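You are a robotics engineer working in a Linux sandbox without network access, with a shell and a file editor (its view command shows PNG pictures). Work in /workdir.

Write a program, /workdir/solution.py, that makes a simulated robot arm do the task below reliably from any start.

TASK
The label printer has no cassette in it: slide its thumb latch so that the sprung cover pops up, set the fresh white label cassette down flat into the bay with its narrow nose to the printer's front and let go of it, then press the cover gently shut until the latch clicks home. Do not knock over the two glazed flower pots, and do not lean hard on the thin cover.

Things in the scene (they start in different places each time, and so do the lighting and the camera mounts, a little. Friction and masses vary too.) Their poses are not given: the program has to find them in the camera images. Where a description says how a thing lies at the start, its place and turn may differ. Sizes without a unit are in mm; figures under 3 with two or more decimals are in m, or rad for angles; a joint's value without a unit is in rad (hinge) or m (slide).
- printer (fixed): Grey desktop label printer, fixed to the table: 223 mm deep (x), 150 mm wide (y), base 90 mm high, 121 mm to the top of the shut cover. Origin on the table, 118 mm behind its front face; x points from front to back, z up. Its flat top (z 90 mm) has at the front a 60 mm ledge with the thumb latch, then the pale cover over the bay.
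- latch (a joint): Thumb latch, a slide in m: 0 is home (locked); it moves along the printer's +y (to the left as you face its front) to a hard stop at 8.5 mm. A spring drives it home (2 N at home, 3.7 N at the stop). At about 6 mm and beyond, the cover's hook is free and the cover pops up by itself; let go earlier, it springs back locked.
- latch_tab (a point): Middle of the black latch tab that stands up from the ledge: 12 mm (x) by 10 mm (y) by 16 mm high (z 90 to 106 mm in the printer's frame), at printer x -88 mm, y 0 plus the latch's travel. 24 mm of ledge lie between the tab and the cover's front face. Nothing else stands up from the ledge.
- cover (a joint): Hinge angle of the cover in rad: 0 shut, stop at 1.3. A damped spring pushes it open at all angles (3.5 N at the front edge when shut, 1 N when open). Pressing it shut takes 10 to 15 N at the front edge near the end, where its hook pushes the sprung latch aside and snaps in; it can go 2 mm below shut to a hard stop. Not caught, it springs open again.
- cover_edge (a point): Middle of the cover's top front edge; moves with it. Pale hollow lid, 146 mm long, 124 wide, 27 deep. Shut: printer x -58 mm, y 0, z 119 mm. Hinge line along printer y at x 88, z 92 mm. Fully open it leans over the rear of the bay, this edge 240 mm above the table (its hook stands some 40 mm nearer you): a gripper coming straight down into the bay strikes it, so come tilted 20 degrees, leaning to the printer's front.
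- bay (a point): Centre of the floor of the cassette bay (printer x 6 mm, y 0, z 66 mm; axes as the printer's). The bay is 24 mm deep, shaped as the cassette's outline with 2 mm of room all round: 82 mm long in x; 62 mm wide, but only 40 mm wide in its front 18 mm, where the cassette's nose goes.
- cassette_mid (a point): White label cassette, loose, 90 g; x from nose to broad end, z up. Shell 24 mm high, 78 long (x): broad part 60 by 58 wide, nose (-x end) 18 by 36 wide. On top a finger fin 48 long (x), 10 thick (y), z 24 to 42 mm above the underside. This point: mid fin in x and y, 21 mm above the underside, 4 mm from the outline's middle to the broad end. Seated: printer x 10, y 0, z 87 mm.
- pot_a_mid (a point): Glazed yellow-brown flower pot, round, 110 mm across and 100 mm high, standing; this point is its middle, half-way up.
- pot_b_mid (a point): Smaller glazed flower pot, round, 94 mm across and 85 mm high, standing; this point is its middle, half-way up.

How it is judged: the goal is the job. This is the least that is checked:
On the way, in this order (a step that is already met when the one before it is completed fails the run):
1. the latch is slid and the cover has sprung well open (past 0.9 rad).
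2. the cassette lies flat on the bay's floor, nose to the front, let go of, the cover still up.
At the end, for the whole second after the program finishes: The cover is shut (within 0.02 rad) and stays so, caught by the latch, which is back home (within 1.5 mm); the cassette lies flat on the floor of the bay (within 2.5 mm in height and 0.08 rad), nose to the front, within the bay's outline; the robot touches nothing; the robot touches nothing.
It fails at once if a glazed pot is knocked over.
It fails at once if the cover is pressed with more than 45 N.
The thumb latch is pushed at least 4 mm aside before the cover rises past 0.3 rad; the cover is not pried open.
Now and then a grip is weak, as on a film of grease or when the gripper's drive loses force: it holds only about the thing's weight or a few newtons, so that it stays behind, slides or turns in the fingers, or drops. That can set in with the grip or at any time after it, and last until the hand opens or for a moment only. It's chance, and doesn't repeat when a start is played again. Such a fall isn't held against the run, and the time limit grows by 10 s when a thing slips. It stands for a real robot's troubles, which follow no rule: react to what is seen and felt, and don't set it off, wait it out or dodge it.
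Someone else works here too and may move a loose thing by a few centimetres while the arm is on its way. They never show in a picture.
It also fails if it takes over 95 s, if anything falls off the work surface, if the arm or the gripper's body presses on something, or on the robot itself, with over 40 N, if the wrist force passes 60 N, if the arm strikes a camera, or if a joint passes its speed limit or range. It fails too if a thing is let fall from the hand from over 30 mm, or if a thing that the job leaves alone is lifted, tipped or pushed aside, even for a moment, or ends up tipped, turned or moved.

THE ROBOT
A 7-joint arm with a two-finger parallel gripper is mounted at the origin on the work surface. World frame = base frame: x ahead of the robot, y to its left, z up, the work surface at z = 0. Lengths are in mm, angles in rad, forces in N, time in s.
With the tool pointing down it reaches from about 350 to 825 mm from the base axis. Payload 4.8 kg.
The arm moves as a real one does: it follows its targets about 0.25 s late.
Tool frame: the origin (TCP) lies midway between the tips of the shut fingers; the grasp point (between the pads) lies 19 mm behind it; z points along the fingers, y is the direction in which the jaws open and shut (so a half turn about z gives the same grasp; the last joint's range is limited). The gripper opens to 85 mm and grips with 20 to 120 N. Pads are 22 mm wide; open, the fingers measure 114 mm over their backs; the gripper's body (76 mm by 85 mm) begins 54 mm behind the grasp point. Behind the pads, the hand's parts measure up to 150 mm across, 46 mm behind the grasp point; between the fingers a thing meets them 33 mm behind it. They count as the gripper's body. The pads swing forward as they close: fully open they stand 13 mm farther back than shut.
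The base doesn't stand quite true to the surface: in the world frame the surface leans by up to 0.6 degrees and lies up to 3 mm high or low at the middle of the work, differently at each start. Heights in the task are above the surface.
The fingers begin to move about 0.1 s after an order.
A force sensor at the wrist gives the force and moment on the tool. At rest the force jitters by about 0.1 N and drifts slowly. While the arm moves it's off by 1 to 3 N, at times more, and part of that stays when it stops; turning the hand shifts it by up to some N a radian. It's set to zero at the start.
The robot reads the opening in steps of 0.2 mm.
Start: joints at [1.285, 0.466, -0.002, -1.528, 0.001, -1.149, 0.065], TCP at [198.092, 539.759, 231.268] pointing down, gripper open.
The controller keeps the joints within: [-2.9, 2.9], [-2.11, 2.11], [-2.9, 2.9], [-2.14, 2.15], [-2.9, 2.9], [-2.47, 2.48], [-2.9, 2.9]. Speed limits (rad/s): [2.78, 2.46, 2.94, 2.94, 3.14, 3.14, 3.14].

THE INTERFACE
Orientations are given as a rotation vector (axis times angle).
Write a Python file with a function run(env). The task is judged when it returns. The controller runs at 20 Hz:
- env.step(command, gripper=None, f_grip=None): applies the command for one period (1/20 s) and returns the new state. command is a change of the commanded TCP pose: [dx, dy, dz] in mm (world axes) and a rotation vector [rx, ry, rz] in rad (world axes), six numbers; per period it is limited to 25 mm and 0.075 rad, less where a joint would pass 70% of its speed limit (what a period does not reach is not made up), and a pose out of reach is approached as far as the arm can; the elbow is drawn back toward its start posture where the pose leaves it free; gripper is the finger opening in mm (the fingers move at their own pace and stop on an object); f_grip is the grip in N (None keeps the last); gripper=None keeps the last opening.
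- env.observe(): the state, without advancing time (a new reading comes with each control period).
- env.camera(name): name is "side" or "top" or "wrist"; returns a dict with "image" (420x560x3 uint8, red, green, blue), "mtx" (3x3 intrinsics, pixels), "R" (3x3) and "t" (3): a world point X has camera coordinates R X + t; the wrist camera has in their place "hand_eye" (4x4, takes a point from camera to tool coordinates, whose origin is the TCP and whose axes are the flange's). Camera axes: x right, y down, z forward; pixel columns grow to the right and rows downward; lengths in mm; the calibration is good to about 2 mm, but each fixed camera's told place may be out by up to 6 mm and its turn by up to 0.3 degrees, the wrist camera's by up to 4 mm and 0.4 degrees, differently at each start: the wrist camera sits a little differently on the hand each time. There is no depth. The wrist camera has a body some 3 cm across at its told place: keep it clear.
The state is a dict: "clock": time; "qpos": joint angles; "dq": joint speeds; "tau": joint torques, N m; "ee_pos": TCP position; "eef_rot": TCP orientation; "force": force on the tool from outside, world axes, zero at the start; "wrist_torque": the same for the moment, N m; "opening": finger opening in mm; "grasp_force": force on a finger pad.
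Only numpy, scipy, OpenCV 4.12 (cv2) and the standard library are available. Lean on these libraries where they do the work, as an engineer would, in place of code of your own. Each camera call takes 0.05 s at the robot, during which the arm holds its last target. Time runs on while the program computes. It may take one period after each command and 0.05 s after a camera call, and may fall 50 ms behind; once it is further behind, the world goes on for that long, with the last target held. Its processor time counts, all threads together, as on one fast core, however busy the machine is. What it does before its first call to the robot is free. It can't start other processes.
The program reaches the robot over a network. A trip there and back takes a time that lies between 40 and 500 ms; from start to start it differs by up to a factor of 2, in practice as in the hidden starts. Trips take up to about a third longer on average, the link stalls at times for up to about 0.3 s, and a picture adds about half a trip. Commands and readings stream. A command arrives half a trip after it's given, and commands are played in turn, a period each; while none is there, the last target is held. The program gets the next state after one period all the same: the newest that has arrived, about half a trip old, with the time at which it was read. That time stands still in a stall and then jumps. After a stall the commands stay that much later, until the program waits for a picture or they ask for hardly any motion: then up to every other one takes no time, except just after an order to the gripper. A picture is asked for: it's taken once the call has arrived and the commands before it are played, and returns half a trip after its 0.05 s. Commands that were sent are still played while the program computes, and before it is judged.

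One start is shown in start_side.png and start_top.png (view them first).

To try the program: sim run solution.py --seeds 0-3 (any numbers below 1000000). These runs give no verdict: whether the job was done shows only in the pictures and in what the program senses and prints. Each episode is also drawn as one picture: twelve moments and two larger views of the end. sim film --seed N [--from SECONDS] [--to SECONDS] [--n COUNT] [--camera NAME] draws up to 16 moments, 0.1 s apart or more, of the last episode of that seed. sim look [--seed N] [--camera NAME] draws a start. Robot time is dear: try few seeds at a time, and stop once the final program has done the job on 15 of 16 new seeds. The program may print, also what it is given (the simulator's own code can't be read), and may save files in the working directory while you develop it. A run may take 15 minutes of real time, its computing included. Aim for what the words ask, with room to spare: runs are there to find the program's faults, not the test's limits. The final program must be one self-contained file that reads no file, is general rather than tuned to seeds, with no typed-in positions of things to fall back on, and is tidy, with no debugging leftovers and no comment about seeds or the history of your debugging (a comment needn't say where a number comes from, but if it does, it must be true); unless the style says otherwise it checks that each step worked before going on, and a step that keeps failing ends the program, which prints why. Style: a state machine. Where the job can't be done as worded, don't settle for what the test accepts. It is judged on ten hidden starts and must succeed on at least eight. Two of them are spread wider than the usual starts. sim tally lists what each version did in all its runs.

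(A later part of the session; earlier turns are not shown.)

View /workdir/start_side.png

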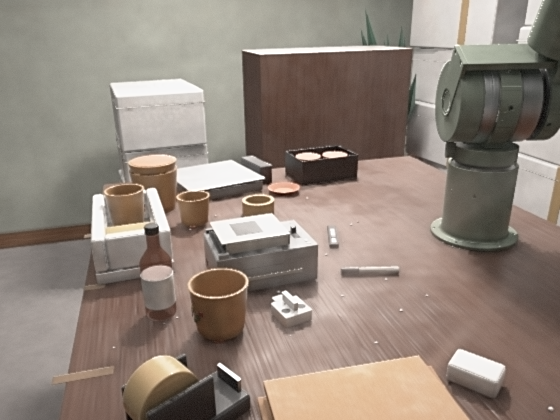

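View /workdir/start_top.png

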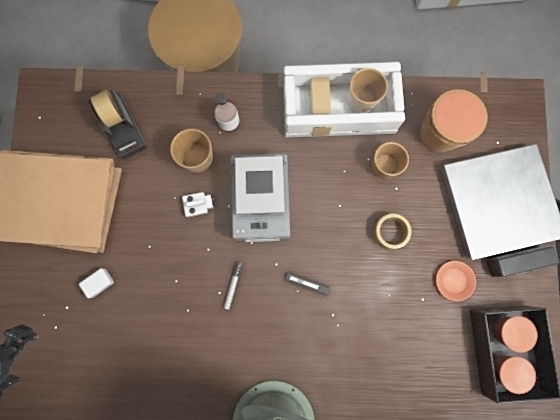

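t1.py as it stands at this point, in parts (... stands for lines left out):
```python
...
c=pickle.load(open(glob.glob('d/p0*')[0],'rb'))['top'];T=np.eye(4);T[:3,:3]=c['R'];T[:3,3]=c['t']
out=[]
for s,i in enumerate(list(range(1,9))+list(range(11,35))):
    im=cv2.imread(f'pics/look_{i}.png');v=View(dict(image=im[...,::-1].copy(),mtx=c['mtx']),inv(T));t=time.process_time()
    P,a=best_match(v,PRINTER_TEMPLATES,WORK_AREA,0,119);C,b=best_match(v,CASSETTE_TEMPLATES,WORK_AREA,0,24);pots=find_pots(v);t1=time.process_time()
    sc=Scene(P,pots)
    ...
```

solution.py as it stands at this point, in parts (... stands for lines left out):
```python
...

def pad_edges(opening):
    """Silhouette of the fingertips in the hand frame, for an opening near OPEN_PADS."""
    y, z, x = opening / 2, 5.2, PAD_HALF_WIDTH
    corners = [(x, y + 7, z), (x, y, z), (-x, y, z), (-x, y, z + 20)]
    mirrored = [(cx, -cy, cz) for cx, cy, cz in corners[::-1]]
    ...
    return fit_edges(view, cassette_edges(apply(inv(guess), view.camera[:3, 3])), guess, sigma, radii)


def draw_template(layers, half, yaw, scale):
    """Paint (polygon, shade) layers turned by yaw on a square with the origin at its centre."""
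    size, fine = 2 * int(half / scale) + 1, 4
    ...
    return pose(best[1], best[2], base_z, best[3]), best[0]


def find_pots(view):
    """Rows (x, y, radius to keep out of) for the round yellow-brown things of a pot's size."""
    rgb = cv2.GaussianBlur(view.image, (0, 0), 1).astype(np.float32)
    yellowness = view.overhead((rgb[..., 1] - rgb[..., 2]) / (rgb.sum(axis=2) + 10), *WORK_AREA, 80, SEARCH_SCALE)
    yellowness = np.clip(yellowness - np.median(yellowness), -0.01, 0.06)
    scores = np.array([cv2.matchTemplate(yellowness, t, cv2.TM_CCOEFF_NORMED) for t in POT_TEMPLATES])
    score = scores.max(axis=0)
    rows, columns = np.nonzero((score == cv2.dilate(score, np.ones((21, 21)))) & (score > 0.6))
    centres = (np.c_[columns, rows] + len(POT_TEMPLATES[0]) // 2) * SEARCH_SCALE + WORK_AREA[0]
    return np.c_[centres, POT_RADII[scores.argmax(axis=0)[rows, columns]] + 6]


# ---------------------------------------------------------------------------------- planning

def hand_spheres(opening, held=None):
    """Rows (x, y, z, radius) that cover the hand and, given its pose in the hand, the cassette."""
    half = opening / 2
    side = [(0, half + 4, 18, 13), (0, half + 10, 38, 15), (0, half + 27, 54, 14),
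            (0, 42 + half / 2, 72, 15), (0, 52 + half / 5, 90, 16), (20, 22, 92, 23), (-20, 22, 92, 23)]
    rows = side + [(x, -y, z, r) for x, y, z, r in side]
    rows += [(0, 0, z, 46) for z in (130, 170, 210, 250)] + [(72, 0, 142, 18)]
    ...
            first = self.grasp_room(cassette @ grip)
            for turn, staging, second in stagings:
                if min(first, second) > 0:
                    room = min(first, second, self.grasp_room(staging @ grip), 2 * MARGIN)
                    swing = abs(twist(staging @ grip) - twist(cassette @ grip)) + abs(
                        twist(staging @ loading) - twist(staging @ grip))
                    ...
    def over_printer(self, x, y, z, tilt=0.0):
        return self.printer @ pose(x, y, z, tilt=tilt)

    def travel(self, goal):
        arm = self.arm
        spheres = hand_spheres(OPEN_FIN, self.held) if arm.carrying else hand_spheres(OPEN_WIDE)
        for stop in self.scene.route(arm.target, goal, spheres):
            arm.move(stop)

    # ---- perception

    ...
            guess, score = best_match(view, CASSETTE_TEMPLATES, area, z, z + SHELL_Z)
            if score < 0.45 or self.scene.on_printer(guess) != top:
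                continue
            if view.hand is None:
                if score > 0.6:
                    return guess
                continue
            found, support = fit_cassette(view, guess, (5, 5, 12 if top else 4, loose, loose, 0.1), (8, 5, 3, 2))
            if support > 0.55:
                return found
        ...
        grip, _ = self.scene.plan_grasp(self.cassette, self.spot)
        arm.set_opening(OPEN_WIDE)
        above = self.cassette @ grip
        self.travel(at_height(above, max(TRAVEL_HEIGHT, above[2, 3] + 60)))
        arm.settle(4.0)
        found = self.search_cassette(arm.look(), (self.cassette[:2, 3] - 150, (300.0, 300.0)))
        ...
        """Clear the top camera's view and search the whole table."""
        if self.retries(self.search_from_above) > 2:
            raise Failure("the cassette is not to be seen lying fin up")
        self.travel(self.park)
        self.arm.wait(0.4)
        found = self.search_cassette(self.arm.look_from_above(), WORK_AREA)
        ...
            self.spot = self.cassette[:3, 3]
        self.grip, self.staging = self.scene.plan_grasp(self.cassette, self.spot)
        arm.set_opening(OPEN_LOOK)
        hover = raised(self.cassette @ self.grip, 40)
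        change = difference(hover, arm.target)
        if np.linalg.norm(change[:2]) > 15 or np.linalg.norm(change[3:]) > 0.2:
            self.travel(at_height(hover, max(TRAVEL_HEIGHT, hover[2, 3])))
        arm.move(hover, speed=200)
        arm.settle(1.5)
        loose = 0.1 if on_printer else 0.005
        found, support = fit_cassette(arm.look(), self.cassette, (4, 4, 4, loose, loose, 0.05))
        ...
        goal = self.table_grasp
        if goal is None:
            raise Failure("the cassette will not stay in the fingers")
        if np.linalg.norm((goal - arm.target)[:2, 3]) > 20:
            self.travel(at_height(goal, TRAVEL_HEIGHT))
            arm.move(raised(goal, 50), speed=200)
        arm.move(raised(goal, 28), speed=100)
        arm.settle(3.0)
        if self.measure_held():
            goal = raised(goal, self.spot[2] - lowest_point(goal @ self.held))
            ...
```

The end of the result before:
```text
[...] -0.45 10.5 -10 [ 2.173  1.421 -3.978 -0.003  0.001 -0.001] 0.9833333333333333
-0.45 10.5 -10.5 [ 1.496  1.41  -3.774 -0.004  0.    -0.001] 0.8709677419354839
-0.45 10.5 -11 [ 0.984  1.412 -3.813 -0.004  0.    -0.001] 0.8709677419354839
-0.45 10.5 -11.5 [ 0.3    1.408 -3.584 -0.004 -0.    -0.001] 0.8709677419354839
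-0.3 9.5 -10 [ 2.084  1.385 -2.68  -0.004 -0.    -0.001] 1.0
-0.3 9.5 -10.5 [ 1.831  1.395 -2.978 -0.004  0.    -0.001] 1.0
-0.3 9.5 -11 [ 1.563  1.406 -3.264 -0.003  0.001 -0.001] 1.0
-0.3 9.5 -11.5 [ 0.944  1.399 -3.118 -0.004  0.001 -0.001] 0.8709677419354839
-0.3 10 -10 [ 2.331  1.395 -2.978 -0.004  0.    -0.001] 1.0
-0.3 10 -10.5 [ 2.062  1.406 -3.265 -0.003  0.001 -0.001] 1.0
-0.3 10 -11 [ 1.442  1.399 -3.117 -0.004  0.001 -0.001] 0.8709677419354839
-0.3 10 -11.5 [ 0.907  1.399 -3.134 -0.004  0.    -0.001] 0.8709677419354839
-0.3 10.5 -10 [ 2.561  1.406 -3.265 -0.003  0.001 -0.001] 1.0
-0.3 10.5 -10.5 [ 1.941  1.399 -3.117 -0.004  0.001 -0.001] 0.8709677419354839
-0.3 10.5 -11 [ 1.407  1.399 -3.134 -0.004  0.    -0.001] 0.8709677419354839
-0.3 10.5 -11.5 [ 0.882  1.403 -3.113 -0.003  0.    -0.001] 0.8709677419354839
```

```bash
cd /workdir; python3 - <<'E'
s=open('solution.py').read()
def R(a,b):
    global s
    assert s.count(a)==1,(s.count(a),a); s=s.replace(a,b)
R("y, z, x = opening / 2, 5.2, PAD_HALF_WIDTH","x, y, z = 9.75, opening / 2, 7.0")
a=s.index("def find_pots");b=s.index("# ---------------------------------------------------------------------------------- planning")
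s=s[:a]+'''def find_pots(view):
    """Rows (x, y, radius to keep out of) for the round yellow-brown things of a pot's size."""
    plan = view.overhead(cv2.GaussianBlur(view.image, (0, 0), 1), *WORK_AREA, 80, SEARCH_SCALE)
    red, green, blue = cv2.split(plan.astype(np.float32))
    yellowness = (green - blue) / (red + green + blue + 10)
    yellowness = np.clip(yellowness - np.median(yellowness), -0.01, 0.06)
    scores = np.array([cv2.matchTemplate(yellowness, t, cv2.TM_CCOEFF_NORMED) for t in POT_TEMPLATES])
    score = scores.max(axis=0)
    pots, offset = [], len(POT_TEMPLATES[0]) // 2
    for row, column in np.argwhere((score == cv2.dilate(score, np.ones((21, 21)))) & (score > 0.6)):
        patch = np.s_[row + offset - 12:row + offset + 13, column + offset - 12:column + offset + 13]
        terracotta = (green - blue)[patch].mean() < 0.36 * (red - blue)[patch].mean()
        if yellowness[patch].mean() > 0.025 and not terracotta:
            centre = (np.array([column, row]) + offset) * SEARCH_SCALE + WORK_AREA[0]
            pots.append((*centre, POT_RADII[scores[:, row, column].argmax()] + 6))
    return pots


'''+s[b:]
R("self.grasp_room(staging @ grip), 2 * MARGIN)","self.grasp_room(staging @ grip), 1.5 * MARGIN)")
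R('''            if view.hand is None:
                if score > 0.6:
                    return guess
                continue
''','''            if view.hand is None:
                if shows_reels(view, guess):
                    return guess
                continue
''')
R('''def draw_template''','''def shows_reels(view, cassette):
    """Dark reels on a white shell tell the cassette from other white things."""
    reels = [(REEL_X, y, SHELL_Z) for y in (-REEL_Y, REEL_Y)]
    shell = [(x, y, SHELL_Z) for x, y in ((-12, -18), (-12, 18), (-32, 0), (REEL_X, 0))]
    dark, white = (view.sample(view.project(apply(cassette, points))) for points in (reels, shell))
    return dark.max() < 0.7 * white.min()


def draw_template''')
R('''    def travel(self, goal):
        arm = self.arm
        spheres = hand_spheres(OPEN_FIN, self.held) if arm.carrying else hand_spheres(OPEN_WIDE)
        for stop in self.scene.route(arm.target, goal, spheres):
            arm.move(stop)
''','''    def travel(self, goal, opening=OPEN_FIN):
        """Go to goal: straight if that is near and clear, or else by way of the travel height."""
        arm = self.arm
        spheres = hand_spheres(opening, self.held if arm.carrying else None)
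        straight = between(arm.target, goal, np.linspace(0, 1, 20))
        near = np.linalg.norm((goal - arm.target)[:2, 3]) < 45
        if near and self.scene.clearance(straight, spheres) > 3:
            stops = [goal]
        else:
            stops = self.scene.route(arm.target, goal, spheres)
        for stop in stops:
            arm.move(stop)
''')
R('''        hover = raised(self.cassette @ self.grip, 40)
        change = difference(hover, arm.target)
        if np.linalg.norm(change[:2]) > 15 or np.linalg.norm(change[3:]) > 0.2:
            self.travel(at_height(hover, max(TRAVEL_HEIGHT, hover[2, 3])))
        arm.move(hover, speed=200)
''','''        self.travel(raised(self.cassette @ self.grip, 40), OPEN_LOOK)
''')
R('''        if np.linalg.norm((goal - arm.target)[:2, 3]) > 20:
            self.travel(at_height(goal, TRAVEL_HEIGHT))
            arm.move(raised(goal, 50), speed=200)
        arm.move(raised(goal, 28), speed=100)
''','''        self.travel(raised(goal, 28))
''')
R("above[2, 3] + 60)))","above[2, 3] + 60)), OPEN_WIDE)")
R("self.travel(self.park)","self.travel(self.park, OPEN_WIDE)")
open('solution.py','w').write(s)
E
cat > tail.txt <<'E'

# ---- development logging
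import pickle,time
np.set_printoptions(precision=3,suppress=True,linewidth=200)
LOG=[];PICS=[];JOB=[None]
_fe=fit_edges
def fit_edges(view,edges,guess,sigma,radii):
    r=_fe(view,edges,guess,sigma,radii);j=JOB[0]
    PICS.append((view.image,view.project(apply(r[0],edges[0])),view.sees(apply(r[0],edges[0])),j.arm.state['clock'],r[1]))
    print('        fit',round(r[1],2),coords(r[0]),'d',coords(inv(guess)@r[0]));return r
_mv=Arm.move
def move(self,goal,speed=300.,limit=None):
    f0=self.mean_force();n=len(LOG);r=_mv(self,goal,speed,limit)
    if limit: print('        guard',round(self.state['clock'],1),r,'goal',coords(inv(JOB[0].printer)@goal)[:3],'err',difference(self.hand,goal)[:3],'maxF',round(max([np.linalg.norm(l['force']-f0) for l in LOG[n:]]+[0]),1))
    return r
Arm.move=move
_st=Arm.step
def step(self,*a,**k):
    try: _st(self,*a,**k)
    finally: LOG.append(dict(self.state,target=self.target))
Arm.step=step
def run(env):
    job=JOB[0]=Job(env)
    try: job.run()
    except Failure as f: job.say(f'giving up: {f}')
    finally:
        print('corr',coords(job.arm.eye_correction),'qmax',np.abs([l['qpos'] for l in LOG]).max(0))
        pickle.dump((LOG,PICS,job.printer),open('d/r_%d_%d.pkl'%tuple(job.printer[:2,3].round()),'wb'))
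E
OMP_NUM_THREADS=1 python3 t1.py | cut -c1-150; cat >> t1.py <<'E'
for i in list(range(1,9))+list(range(11,35)):
    v=View(dict(image=cv2.imread(f'pics/look_{i}.png')[...,::-1].copy(),mtx=c['mtx']),inv(T));C,b=best_match(v,CASSETTE_TEMPLATES,WORK_AREA,0,24);print(shows_reels(v,C),len(find_pots(v)),end='; ')
E
python3 t1.py | tail -1; cat solution.py tail.txt > dbg.py; sim run dbg.py --seeds 1
```

```text
0 [545.    45.    -0.31] 0.86 [ 425.   -187.5     2.09] 0.76 0.50 room -100 tw -2.6 r 578 (array([ 0., -0.]), np.float64(1.57)) 3 160.0 3 160.0 t 0.07
1 [605.   -17.5   -0.21] 0.87 [ 492.5 -265.    -0.7] 0.75 0.54 room 112 tw 0.3 r 431 None 3 160.0 3 160.0 t 0.07 0.00 0.00
2 [ 610.   -132.5    -0.31] 0.87 [ 545.   -322.5    -0.35] 0.77 0.53 room 33 tw -0.2 r 504 None 3 160.0 3 160.0 t 0.07 0.00 0.00
3 [550.    7.5   0. ] 0.83 [ 457.5  -265.     -1.05] 0.78 0.55 room 118 tw 0.7 r 419 None 3 160.0 3 160.0 t 0.07 0.00 0.00
4 [512.5   47.5   -0.31] 0.83 [ 497.5  -392.5    -2.27] 0.73 0.55 room 64 tw 1.8 r 652 None 4 160.0 3 160.0 t 0.07 0.00 0.00
5 [547.5  30.   -0.1] 0.84 [500.   285.    -2.09] 0.75 0.53 room -100 tw 2.7 r 694 (array([ 3.14, -0.  ]), np.float64(-1.57)) 3 160.0 3 160.0 t 0.07 0
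6 [567.5 -25.   -0.1] 0.89 [495.   370.    -0.35] 0.77 0.57 room 155 tw 1.2 r 557 None 3 160.0 3 160.0 t 0.07 0.00 0.00
7 [530.   127.5   -0.21] 0.82 [ 437.5  -312.5     0.17] 0.74 0.54 room 180 tw -1.0 r 455 None 3 160.0 3 160.0 t 0.07 0.00 0.00
8 [565.    72.5    0.21] 0.84 [527.5 302.5   1.4] 0.78 0.55 room 70 tw -1.1 r 533 None 3 160.0 3 160.0 t 0.07 0.00 0.00
9 [567.5  -42.5    0.21] 0.84 [440.  297.5   1.4] 0.72 0.55 room 78 tw -1.0 r 450 None 3 160.0 3 160.0 t 0.07 0.00 0.00
10 [ 615.   -122.5    -0.31] 0.87 [ 435.   -227.5    -0.52] 0.75 0.53 room -100 tw 0.1 r 359 (array([ 0., -0.]), np.float64(-0.79)) 3 160.0 3 160.0 t 
11 [567.5   20.    -0.31] 0.82 [590.  335.   -1.4] 0.75 0.52 room 55 tw 2.1 r 734 None 3 160.0 3 160.0 t 0.07 0.00 0.00
12 [492.5  130.    -0.21] 0.86 [ 645.   -225.      0.35] 0.73 0.50 room 27 tw -0.8 r 587 None 4 200.0 3 160.0 t 0.07 0.00 0.01
13 [567.5   67.5   -0.21] 0.84 [ 467.5  -255.      1.05] 0.77 0.53 room 56 tw -1.8 r 546 None 3 160.0 3 160.0 t 0.07 0.00 0.00
14 [622.5   52.5    0.21] 0.85 [512.5  395.     1.75] 0.76 0.55 room -3 tw -1.3 r 598 (array([ 0., -0.]), np.float64(0.7)) 3 160.0 3 160.0 t 0.06 0.01
15 [562.5  -42.5   -0.31] 0.84 [505.  140.    1.4] 0.75 0.55 room 9 tw -1.4 r 483 (array([ 0., -0.]), np.float64(-0.17)) 3 160.0 3 160.0 t 0.07 0.01 0
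16 [ 520.  -107.5   -0.1] 0.86 [ 455.   -402.5    -2.97] 0.68 0.54 room 1 tw 2.4 r 699 (array([ 0., -0.]), np.float64(-1.4)) 3 160.0 3 160.0 t 0.07 0.
17 [590.   -50.    -0.31] 0.86 [575.   142.5   -2.09] 0.79 0.51 room 37 tw 2.5 r 692 None 3 160.0 3 160.0 t 0.07 0.00 0.00
18 [650.    -5.    -0.31] 0.84 [627.5  202.5   -1.75] 0.74 0.54 room -12 tw 2.2 r 731 (array([ 0., -0.]), np.float64(0.09)) 3 160.0 3 160.0 t 0.07 0.0
19 [590.    85.    -0.31] 0.85 [405.   212.5    1.92] 0.76 0.53 room 25 tw -1.7 r 460 None 3 160.0 3 160.0 t 0.07 0.00 0.00
20 [ 570.  -117.5    0. ] 0.84 [555.  347.5   0. ] 0.75 0.52 room 132 tw 0.7 r 547 None 3 160.0 3 160.0 t 0.07 0.00 0.00
21 [550.   -82.5   -0.31] 0.82 [535.   315.     1.57] 0.75 0.52 room 41 tw -1.2 r 566 None 3 160.0 3 160.0 t 0.06 0.00 0.00
22 [622.5 -57.5   0.1] 0.83 [455.   355.     1.75] 0.76 0.55 room 150 tw -1.3 r 529 None 3 160.0 3 160.0 t 0.07 0.00 0.00
23 [532.5   62.5    0.31] 0.84 [ 557.5  -400.     -2.97] 0.72 0.52 room 36 tw 2.5 r 785 None 3 160.0 3 160.0 t 0.07 0.00 0.00
24 [550.   37.5   0. ] 0.84 [ 522.5  -375.      2.09] 0.73 0.52 room -100 tw -2.8 r 767 (array([ 3.14, -0.  ]), np.float64(0.79)) 3 160.0 3 160.0 t 0.
25 [ 632.5 -172.5   -0.1] 0.82 [ 605.   -362.5    -1.57] 0.67 0.54 room 36 tw 1.2 r 648 None 3 160.0 3 160.0 t 0.07 0.00 0.00
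26 [627.5  45.    0.1] 0.87 [507.5  347.5    1.05] 0.80 0.55 room 52 tw -0.6 r 499 None 3 160.0 3 160.0 t 0.07 0.00 0.00
27 [537.5 -30.   -0.1] 0.86 [ 490.   -187.5    -1.05] 0.76 0.56 room 13 tw 0.9 r 430 None 3 160.0 3 160.0 t 0.07 0.00 0.00
28 [547.5 -10.    0.1] 0.85 [ 500.   -317.5     1.92] 0.74 0.55 room -100 tw -2.6 r 703 (array([ 0., -0.]), np.float64(1.66)) 3 160.0 3 160.0 t 0.07 0
29 [582.5 -32.5  -0.1] 0.85 [ 412.5  -425.      3.14] 0.77 0.52 room 119 tw 2.5 r 692 None 3 160.0 3 160.0 t 0.07 0.00 0.00
30 [ 542.5 -135.     0.1] 0.86 [477.5  297.5   -0.17] 0.74 0.55 room 102 tw 0.9 r 473 None 3 160.0 3 160.0 t 0.07 0.00 0.00
31 [ 527.5 -145.    -0.1] 0.78 [ 457.5  -297.5     1.57] 0.73 0.51 room 25 tw -2.3 r 629 None 3 160.0 3 160.0 t 0.07 0.00 0.00
True 3; True 4; True 3; True 2; True 4; True 3; True 4; True 3; True 3; True 4; True 3; True 4; True 3; True 2; True 2; True 2; True 4; True 4; True 2; True 3; True 2; True 3; True 3; True 4; True 3; True 1; True 3; True 3; True 4; True 2; True 3; True 4; seed 1: ran (47.4 s, 0.12 s of it while the program computed)
  peaks (forces smoothed over 0.04 s; joint_speed as a share of its limit): {'wrist_N': 30.77, 'joint_speed': 0.48}
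  printed:
      0.0 s  survey
      0.2 s  locate_printer
            fit 1.0 [589.767   3.544 158.833  -0.207   0.368   0.   ] d [-2.405  2.475 -0.976  0.003  0.     0.001]
            fit 1.0 [606.757  -8.949  -2.62   -0.177  -0.     -0.   ] d [ 5.505 -5.423 -2.62   0.033 -0.    -0.   ]
            fit 0.99 [606.816  -8.955 116.321  -0.175  -0.007  -0.002] d [ 0.055  0.004 -0.059  0.001 -0.007 -0.002]
      3.8 s  unlatch
            guard 6.9 True goal [-94. -25.  96.] err [0.028 0.358 1.003] maxF 0.8
            guard 8.4 True goal [-94. -15.  96.] err [0.546 0.006 0.659] maxF 4.0
            guard 10.1 True goal [-94.   -9.5  96. ] err [-0.03   0.279  0.649] maxF 4.3
     12.3 s  find_cassette
            fit 1.0 [ 490.823 -262.214   -0.857   -0.753   -0.006   -0.   ] d [ 0.447  0.749 -0.857 -0.055 -0.006 -0.   ]
     14.5 s  approach
            fit 1.0 [ 491.121 -262.      -0.329   -0.752   -0.007   -0.004] d [ 0.068  0.359  0.529  0.001 -0.002 -0.004]
     16.2 s  grasp
            guard 17.8 True goal [ -71.48  -265.752   34.459] err [-0.379  0.406  0.307] maxF 1.0
            guard 18.9 True goal [ -71.441 -265.742   29.459] err [-0.808  0.594  0.105] maxF 0.7
            fit 1.0 [ 494.206 -262.342   29.575   -0.752    0.005   -0.001] d [ 1.477  0.002 -0.181  0.001  0.006 -0.001]
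     20.7 s  carry
            fit 0.97 [586.643  -9.695 129.524  -0.181  -0.002  -0.005] d [ 0.018 -0.004 -0.423  0.    -0.001 -0.002]
     23.6 s  insert
            fit 0.98 [607.711 -10.611 110.683  -0.173  -0.012  -0.008] d [-0.075 -0.077  0.224  0.001 -0.003 -0.002]
            guard 28.6 True goal [  6.623  -0.041 117.327] err [1.865 0.683 1.299] maxF 0.5
            guard 29.9 True goal [ 6.623 -0.041 99.327] err [0.268 0.828 0.493] maxF 4.4
            guard 31.2 True goal [ 6.623 -0.041 95.327] err [0.759 0.204 0.517] maxF 2.2
            fit 0.8 [617.476 -13.657  64.194  -0.177  -0.032  -0.002] d [-0.723  0.038 -0.361  0.002 -0.025 -0.001]
     31.4 s  release
            fit 0.93 [617.029 -13.874  62.988  -0.18   -0.044  -0.001] d [-0.411 -0.344 -2.021 -0.001 -0.036  0.001]
     33.2 s  shut_cover
            guard 37.1 True goal [102.241   0.    224.485] err [-0.031 -0.267 -0.017] maxF 1.1
            guard 42.6 True goal [-31.   0. 120.] err [0.798 0.355 0.87 ] maxF 9.0
            guard 44.0 True goal [-31.   0. 117.] err [0.104 0.467 0.431] maxF 4.1
     45.0 s  check_shut
            fit 1.0 [606.839 -13.032  -1.578  -0.182  -0.009  -0.003] d [-0.083 -1.197 -0.667 -0.004 -0.001 -0.001]
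     46.0 s  the cassette is loaded and the cover is shut
    corr [ 2.397 -2.482  0.977 -0.003 -0.    -0.001] qmax [1.285 0.741 0.474 2.02  0.164 1.437 0.354]
seed 1 drawn, picture: /workdir/pics/film_5_1.png
1 run
```

View /workdir/pics/film_5_1.png

```bash
cd /workdir; cat > show.py <<'E'
import pickle,sys,cv2,numpy as np
from solution import *
np.set_printoptions(precision=1,suppress=True,linewidth=200)
L,P,pr=pickle.load(open(sys.argv[1],'rb'))
I=[]
for im,u,ok,t,s in P:
    im=im[...,::-1].copy()
    for (x,y),k in zip(u,ok):
        if 0<=x<559 and 0<=y<419: im[int(y+.5),int(x+.5)]=(0,0,255) if k else (255,0,0)
    im=im[90:420,80:480].copy();cv2.putText(im,'%.1f %.2f'%(t,s),(5,20),0,.6,(0,255,0),2);I.append(im)
I+=[I[0]*0]*(-len(I)%4);cv2.imwrite('m.png',np.vstack([np.hstack(I[i:i+4]) for i in range(0,len(I),4)]))
for r in sys.argv[2:]:
    a,b=map(float,r.split('-'))
    for l in [l for l in L if a<=l['clock']<=b][::2]: print('%.2f'%l['clock'],apply(inv(pr),l['target'][:3,3]),apply(inv(pr),l['ee_pos']),pr[:3,:3].T@l['force'],round(l['opening'],1),round(l['grasp_force'],1))
E
python3 show.py d/r_607_-12.pkl 18.5-20.7 24.5-31.4 40.5-44.3 || ls d
```

View /workdir/m.png

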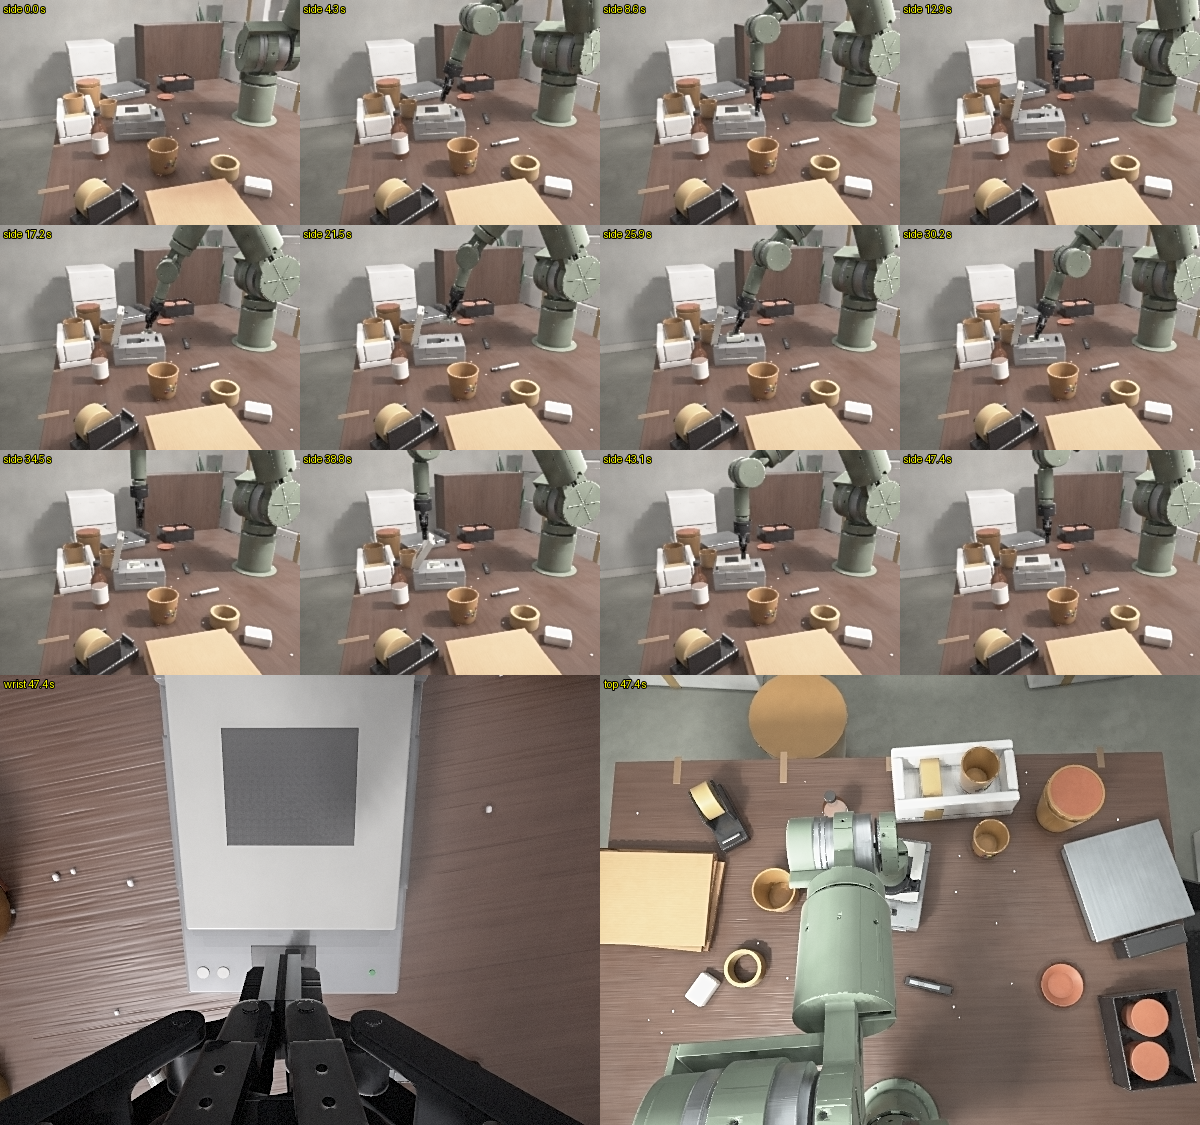

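```text
18.51 [ -71.4 -265.7   29.5] [ -71.3 -265.3   33.5] [-9.2  2.1 -1.1] 26.1 0.0
18.62 [ -71.4 -265.7   29.5] [ -71.7 -265.1   31.4] [-9.   2.  -1.4] 26.1 0.0
18.73 [ -71.4 -265.7   29.5] [ -72.2 -265.2   30.1] [-8.7  1.8 -1.3] 26.1 0.0
18.82 [ -71.4 -265.7   29.5] [ -72.4 -265.3   29.6] [-8.7  2.  -1.3] 26.1 0.0
18.93 [ -71.4 -265.7   29.5] [ -72.3 -265.3   29.5] [-8.7  2.  -1.2] 26.1 0.0
19.01 [ -71.4 -265.7   29.5] [ -72.4 -265.2   29.5] [-8.7  1.9 -1.2] 26.1 0.0
19.12 [ -71.4 -265.7   29.5] [ -72.4 -265.2   29.5] [-8.8  1.7 -1.4] 18.8 0.0
19.23 [ -71.4 -265.7   29.5] [ -72.3 -265.2   29.6] [-14.7   4.1  25.8] 8.3 62.3
19.32 [ -71.4 -265.7   29.5] [ -72.3 -265.2   29.6] [-13.3   1.8  22.2] 8.3 61.8
19.43 [ -71.4 -265.7   29.5] [ -72.3 -265.1   29.6] [-12.   -0.5  22.9] 8.3 61.8
19.52 [ -71.4 -265.7   29.5] [ -72.3 -265.1   29.6] [-10.9  -2.7  23.5] 8.3 61.8
19.62 [ -71.4 -265.7   29.5] [ -72.3 -265.1   29.6] [-14.3  -2.7  25.3] 8.3 62.0
19.73 [ -71.4 -265.7   29.5] [ -72.3 -265.1   29.5] [-13.3  -4.9  25.9] 8.3 62.0
19.82 [ -71.5 -265.7   30.8] [ -72.3 -265.1   29.5] [-11.5  -5.2  26.6] 8.3 62.1
19.92 [ -71.5 -265.8   36.7] [ -72.3 -265.    29.5] [-10.7  -6.4  27.4] 8.3 62.1
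20.02 [ -71.6 -265.8   45.8] [ -72.3 -265.    29.5] [-10.   -6.6  28.4] 8.3 62.2
20.12 [ -71.6 -265.8   53.8] [ -72.5 -265.2   29.6] [-7.   2.8  5.1] 8.3 59.3
20.23 [ -71.7 -265.8   57.2] [ -76.1 -265.4   30.8] [-9.4  2.5 -2.5] 8.3 58.5
20.32 [ -71.7 -265.8   57.5] [ -76.9 -266.1   37.9] [-9.1  2.  -2.6] 8.3 58.5
20.42 [ -71.7 -265.8   57.5] [ -73.6 -266.1   48. ] [-8.7  2.3 -2.2] 8.3 58.6
20.52 [ -71.7 -265.8   57.5] [ -69.9 -265.3   57.2] [-8.6  2.4 -1.1] 8.3 58.6
24.52 [  6.6  -0.1 129.9] [  4.5  -0.8 132. ] [-7.  -0.4 -2.2] 8.3 58.6
24.62 [  6.6  -0.  126.2] [  5.5  -0.1 132.4] [-7.4 -0.5 -2.2] 8.3 58.6
24.72 [  6.6  -0.  123.9] [  7.3   0.8 133. ] [-7.5 -0.3 -1.9] 8.3 58.6
24.82 [  6.6  -0.  123.3] [  9.7   1.9 133.9] [-7.4 -0.5 -2.1] 8.3 58.6
24.91 [  6.6  -0.  123.3] [ 11.6   2.6 133.9] [-7.1 -0.7 -1.8] 8.3 58.6
25.02 [  6.6  -0.  123.3] [ 11.9   2.8 131.5] [-6.7 -0.7 -1.7] 8.3 58.6
25.12 [  6.6  -0.  123.3] [  9.5   2.  127.2] [-6.9 -0.6 -1.7] 8.3 58.6
25.21 [  6.6  -0.  123.3] [  7.6   1.4 124.5] [-7.4 -0.5 -1.8] 8.3 58.6
25.32 [  6.6  -0.  123.3] [  7.1   1.4 123.7] [-7.2 -0.4 -1.6] 8.3 58.6
25.42 [  6.6  -0.  123.3] [  7.1   1.5 123.7] [-7.4 -0.4 -1.7] 8.3 58.6
25.52 [  6.6  -0.  123.3] [  7.    1.6 123.7] [-7.3 -0.4 -1.9] 8.3 58.6
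25.62 [  6.6  -0.  123.3] [  7.    1.6 123.6] [-7.2 -0.1 -1.9] 8.3 58.6
25.72 [  6.6  -0.  123.3] [  7.    0.7 123.8] [-7.  -0.4 -2. ] 8.3 58.6
25.82 [  6.6  -0.  123.3] [  7.   -0.3 124. ] [-7.3 -0.3 -1.8] 8.3 58.6
25.92 [  6.6  -0.  123.3] [  7.   -0.8 124.1] [-7.2 -0.3 -1.9] 8.3 58.6
26.02 [  6.6  -0.  123.3] [  7.   -1.1 124.1] [-7.2 -0.4 -1.9] 8.3 58.6
26.12 [  6.6  -0.  123.3] [  6.9  -1.4 124.2] [-7.2 -0.6 -2.1] 8.3 58.6
26.22 [  6.6  -0.  123.3] [  6.9  -1.6 124.2] [-7.2 -0.4 -2. ] 8.3 58.6
26.31 [  6.6  -0.  123.3] [  6.8  -1.4 124.2] [-7.  -0.5 -2.2] 8.3 58.6
26.41 [  6.6  -0.  123.3] [  6.6  -0.7 124.1] [-7.3 -0.7 -2.1] 8.3 58.6
26.52 [  6.6  -0.  123.3] [  6.3  -0.2 123.5] [-7.1 -0.6 -2.2] 8.3 58.5
26.61 [  6.6  -0.  123.3] [  6.1   0.1 123.1] [-7.2 -0.6 -2.2] 8.3 58.5
26.71 [  6.6  -0.  123.3] [  5.9   0.2 122.8] [-7.3 -0.8 -1.9] 8.3 58.5
26.80 [  6.6  -0.  123.3] [  5.9   0.2 122.8] [-7.3 -0.8 -1.8] 8.3 58.5
26.80 [  6.6  -0.  123.3] [  5.9   0.2 122.8] [-7.3 -0.8 -1.8] 8.3 58.5
27.02 [  6.6  -0.  123.3] [  5.8   0.2 122.8] [-7.2 -0.7 -1.9] 8.3 58.5
27.12 [  6.6  -0.  123.3] [  5.7   0.2 122.9] [-7.1 -0.7 -1.9] 8.3 58.5
27.22 [  6.6  -0.  123.3] [  5.7   0.1 122.9] [-7.1 -0.8 -2. ] 8.3 58.5
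27.32 [  6.6  -0.  123.3] [  5.7   0.1 122.9] [-7.2 -0.8 -1.9] 8.3 58.5
27.42 [  6.6  -0.  123.2] [  5.2  -0.1 122.7] [-7.3 -0.6 -2.1] 8.3 58.5
27.52 [  6.6  -0.  122.6] [  5.4  -0.1 122.8] [-7.4 -0.8 -1.9] 8.3 58.5
27.62 [  6.6  -0.  121.7] [  6.4   0.2 123.3] [-7.2 -0.5 -1.7] 8.3 58.5
27.71 [  6.6  -0.  120.8] [  6.7   0.2 123.1] [-7.2 -0.6 -1.7] 8.3 58.5
27.82 [  6.6  -0.  119.9] [  6.4   0.2 122.4] [-7.4 -0.6 -1.6] 8.3 58.5
27.92 [  6.6  -0.  118.9] [  6.1   0.1 121.6] [-7.4 -0.5 -2. ] 8.3 58.5
28.02 [  6.6  -0.  118. ] [  5.8   0.1 120.8] [-7.2 -0.4 -1.7] 8.3 58.5
28.11 [  6.6  -0.  117.5] [  6.6   0.3 120.3] [-6.9 -0.4 -1.7] 8.3 58.5
28.22 [  6.6  -0.  117.3] [  7.4   0.6 119.8] [-7.1 -0.3 -2. ] 8.3 58.5
28.31 [  6.6  -0.  117.3] [  7.8   0.7 119.3] [-7.1 -0.6 -2. ] 8.3 58.5
28.41 [  6.6  -0.  117.3] [  8.1   0.8 118.8] [-6.9 -0.8 -2.1] 8.3 58.5
28.52 [  6.6  -0.  117.3] [  8.3   0.9 118.6] [-7.  -0.9 -1.8] 8.3 58.5
28.61 [  6.6  -0.  117.3] [  8.4   0.9 118.7] [-7.  -0.7 -1.9] 8.3 58.5
28.72 [  6.6  -0.  116.4] [  8.4   0.4 118.8] [-7.2 -1.  -2. ] 8.3 58.5
28.82 [  6.6  -0.  114.3] [  8.4   0.7 118.8] [-7.1 -0.7 -2.1] 8.3 58.5
28.92 [  6.6  -0.  111.9] [  8.6   1.1 118.7] [-8.9 -0.9 -1.2] 8.3 58.7
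29.02 [  6.6  -0.  109.5] [  8.5   1.1 117.7] [-8.2 -0.4 -1.4] 8.3 58.7
29.11 [  6.6  -0.  107.1] [  8.    0.8 115.5] [-6.9 -0.3 -2.3] 8.3 58.6
29.22 [  6.6  -0.  104.7] [  7.2   0.5 112.4] [-7.7 -0.5 -2.1] 8.3 58.6
29.31 [  6.6  -0.  102.3] [  6.9   0.3 110. ] [-7.7 -0.8 -1.7] 8.3 58.6
29.42 [  6.6  -0.  100.3] [  6.9   0.3 107.5] [-7.3 -0.5 -1.9] 8.3 58.6
29.52 [ 6.6 -0.  99.4] [  6.8   0.2 105.3] [-7.2 -0.4 -1.8] 8.3 58.6
29.62 [ 6.6 -0.  99.3] [  6.8   0.2 103.2] [-7.1 -0.8 -1.8] 8.3 58.6
29.72 [ 6.6 -0.  99.3] [  6.6   0.9 101.3] [-7.2 -0.7 -1.8] 8.3 58.6
29.82 [ 6.6 -0.  99.3] [  6.5   1.3 100.1] [-7.5 -0.7 -2.2] 8.3 58.6
29.92 [ 6.6 -0.  99.3] [ 6.7  0.8 99.8] [-7.3 -0.9 -2. ] 8.3 58.6
30.02 [ 6.6 -0.  99.2] [ 6.9  0.6 99.8] [-7.4 -0.7 -2. ] 8.3 58.6
30.12 [ 6.6 -0.  98.9] [ 6.9  0.6 99.8] [-7.4 -0.7 -1.9] 8.3 58.6
30.22 [ 6.6 -0.  98.3] [ 6.8  0.7 99.8] [-7.4 -0.6 -1.9] 8.3 58.6
30.32 [ 6.6 -0.  97.8] [ 6.9  0.8 99.8] [-7.4 -0.6 -1.9] 8.3 58.6
30.42 [ 6.6 -0.  97.2] [ 6.9  0.8 99.3] [-7.2 -0.4 -2. ] 8.3 58.6
30.52 [ 6.6 -0.  96.6] [ 6.9  0.8 98.5] [-7.2 -0.4 -1.9] 8.3 58.6
30.62 [ 6.6 -0.  96. ] [ 6.9  0.8 97.8] [-7.2 -0.5 -1.8] 8.3 58.6
30.72 [ 6.6 -0.  95.6] [ 6.9  0.9 97.2] [-7.3 -0.3 -1.9] 8.3 58.6
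30.82 [ 6.6 -0.  95.3] [ 7.1  1.  96.8] [-7.2 -0.5 -1.9] 8.3 58.6
30.90 [ 6.6 -0.  95.3] [ 7.2  1.  96.5] [-7.2 -0.5 -1.8] 8.3 58.6
31.01 [ 6.6 -0.  95.3] [ 7.3  1.1 96.1] [-7.1 -0.6 -2. ] 8.3 58.6
31.11 [ 6.6 -0.  95.3] [ 7.3  1.1 95.8] [-7.4  0.6 -0.2] 8.3 58.8
31.22 [ 6.6 -0.  95.3] [ 7.3  0.3 95.9] [-7.4 -0.5 -1.8] 8.3 58.6
40.52 [-27.7   0.  131.8] [-22.6   0.5 145.9] [-8.8 -1.   4.9] -0.0 2.2
40.61 [-27.7   0.  131.8] [-24.7   0.5 141. ] [-8.9 -0.9  4.9] -0.0 2.2
40.71 [-27.7   0.  131.8] [-26.4   0.5 136.6] [-9.4 -0.6  4.5] -0.0 2.2
40.82 [-27.7   0.  131.7] [-27.3   0.5 133.9] [-10.4  -0.1   5.2] -0.0 2.3
40.92 [-27.9   0.  131.1] [-27.5   0.5 132.8] [-11.    0.1   7.1] -0.0 3.2
41.01 [-28.1   0.  130.2] [-27.6   0.5 132.6] [-11.6   0.2   8.2] -0.0 3.7
41.12 [-28.4   0.  129.2] [-27.6   0.5 132.5] [-12.2  -0.1   9.3] -0.0 4.1
41.22 [-28.7   0.  128.3] [-27.7   0.5 132.3] [-12.5  -0.3   9.8] -0.0 4.5
41.32 [-28.9   0.  127.3] [-27.9   0.5 131.7] [-13.   -0.1  10.3] -0.0 4.6
41.41 [-29.2   0.  126.4] [-28.2   0.4 130.7] [-13.4  -0.3  10.8] -0.0 4.8
41.46 [-29.5   0.  125.4] [-28.3   0.4 130.2] [-13.5  -0.4  11.4] -0.0 4.9
41.62 [-29.6   0.  125. ] [-28.8   0.4 128.6] [-13.8  -0.1  11.2] -0.0 5.3
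41.71 [-29.9   0.  124. ] [-29.1   0.4 127.8] [-13.7  -0.   11.6] -0.0 5.4
41.82 [-30.1   0.  123.1] [-29.3   0.4 127.1] [-14.   -0.5  12.2] -0.0 5.6
41.91 [-30.4   0.  122.1] [-29.3   0.4 126.3] [-11.4  -0.5   6.6] -0.0 3.0
42.02 [-30.7   0.  121.2] [-29.6   0.4 125.2] [-11.3  -0.3   6.4] -0.0 3.0
42.11 [-30.9   0.  120.4] [-29.8   0.4 124.3] [-11.1  -0.6   6.4] -0.0 3.0
42.22 [-31.   0. 120.] [-30.1   0.4 123.3] [-11.1  -0.5   6.4] -0.0 3.0
42.32 [-31.   0. 120.] [-30.3   0.4 122.4] [-10.4  -0.4   6.4] -0.0 2.9
42.42 [-31.   0. 120.] [-30.2   0.5 121.6] [-6.5 -0.6  0. ] 0.0 0.0
42.52 [-31.   0. 120.] [-30.2   0.5 121.1] [-6.9 -0.1  4.3] 0.0 2.1
42.62 [-31.   0. 120.] [-30.3   0.5 120.9] [-7. -0.  5.] 0.0 2.5
42.71 [-31.    0.  119.9] [-30.3   0.5 120.8] [-6.8  0.   5. ] 0.0 2.5
42.81 [-31.    0.  119.7] [-30.3   0.5 120.7] [-6.2 -0.1  4.8] 0.0 2.4
42.92 [-31.    0.  119.3] [-30.4   0.5 120.6] [-5.8  0.   4.7] 0.0 2.4
43.02 [-31.   0. 119.] [-30.4   0.5 120.5] [-5.8  0.   4.8] 0.0 2.4
43.11 [-31.    0.  118.6] [-30.4   0.5 120.3] [-6.5  0.1  4.8] 0.0 2.4
43.22 [-31.    0.  118.2] [-30.5   0.5 119.9] [-7.8  0.2  5.1] 0.0 2.6
43.32 [-31.    0.  117.8] [-30.6   0.5 119.5] [-7.   0.2  4.3] -0.0 2.1
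43.42 [-31.    0.  117.5] [-30.8   0.5 118.9] [-5.4  1.1  4.1] -0.0 2.1
43.52 [-31.    0.  117.1] [-30.8   0.5 118.5] [-6.5  1.5  4.5] -0.0 2.2
43.62 [-31.   0. 117.] [-30.8   0.5 118.3] [-8.3  2.   4.9] -0.0 2.5
43.72 [-31.   0. 117.] [-30.9   0.4 118. ] [-10.    2.3   5.4] -0.0 2.7
43.82 [-31.   0. 117.] [-30.9   0.6 117.7] [-9.7 -0.5  5.3] -0.0 2.7
43.92 [-31.   0. 117.] [-31.    0.5 117.5] [-10.5   1.3   5.6] -0.0 2.8
44.01 [-31.   0. 117.] [-31.    0.5 117.4] [-10.8   1.3   5.7] -0.0 2.8
44.11 [-31.   -0.  119.1] [-31.    0.5 117.4] [-10.8   1.7   5.7] -0.0 2.8
44.22 [-31.1  -0.  128.7] [-31.    0.4 117.4] [-10.6   2.    5.7] -0.0 2.8
```

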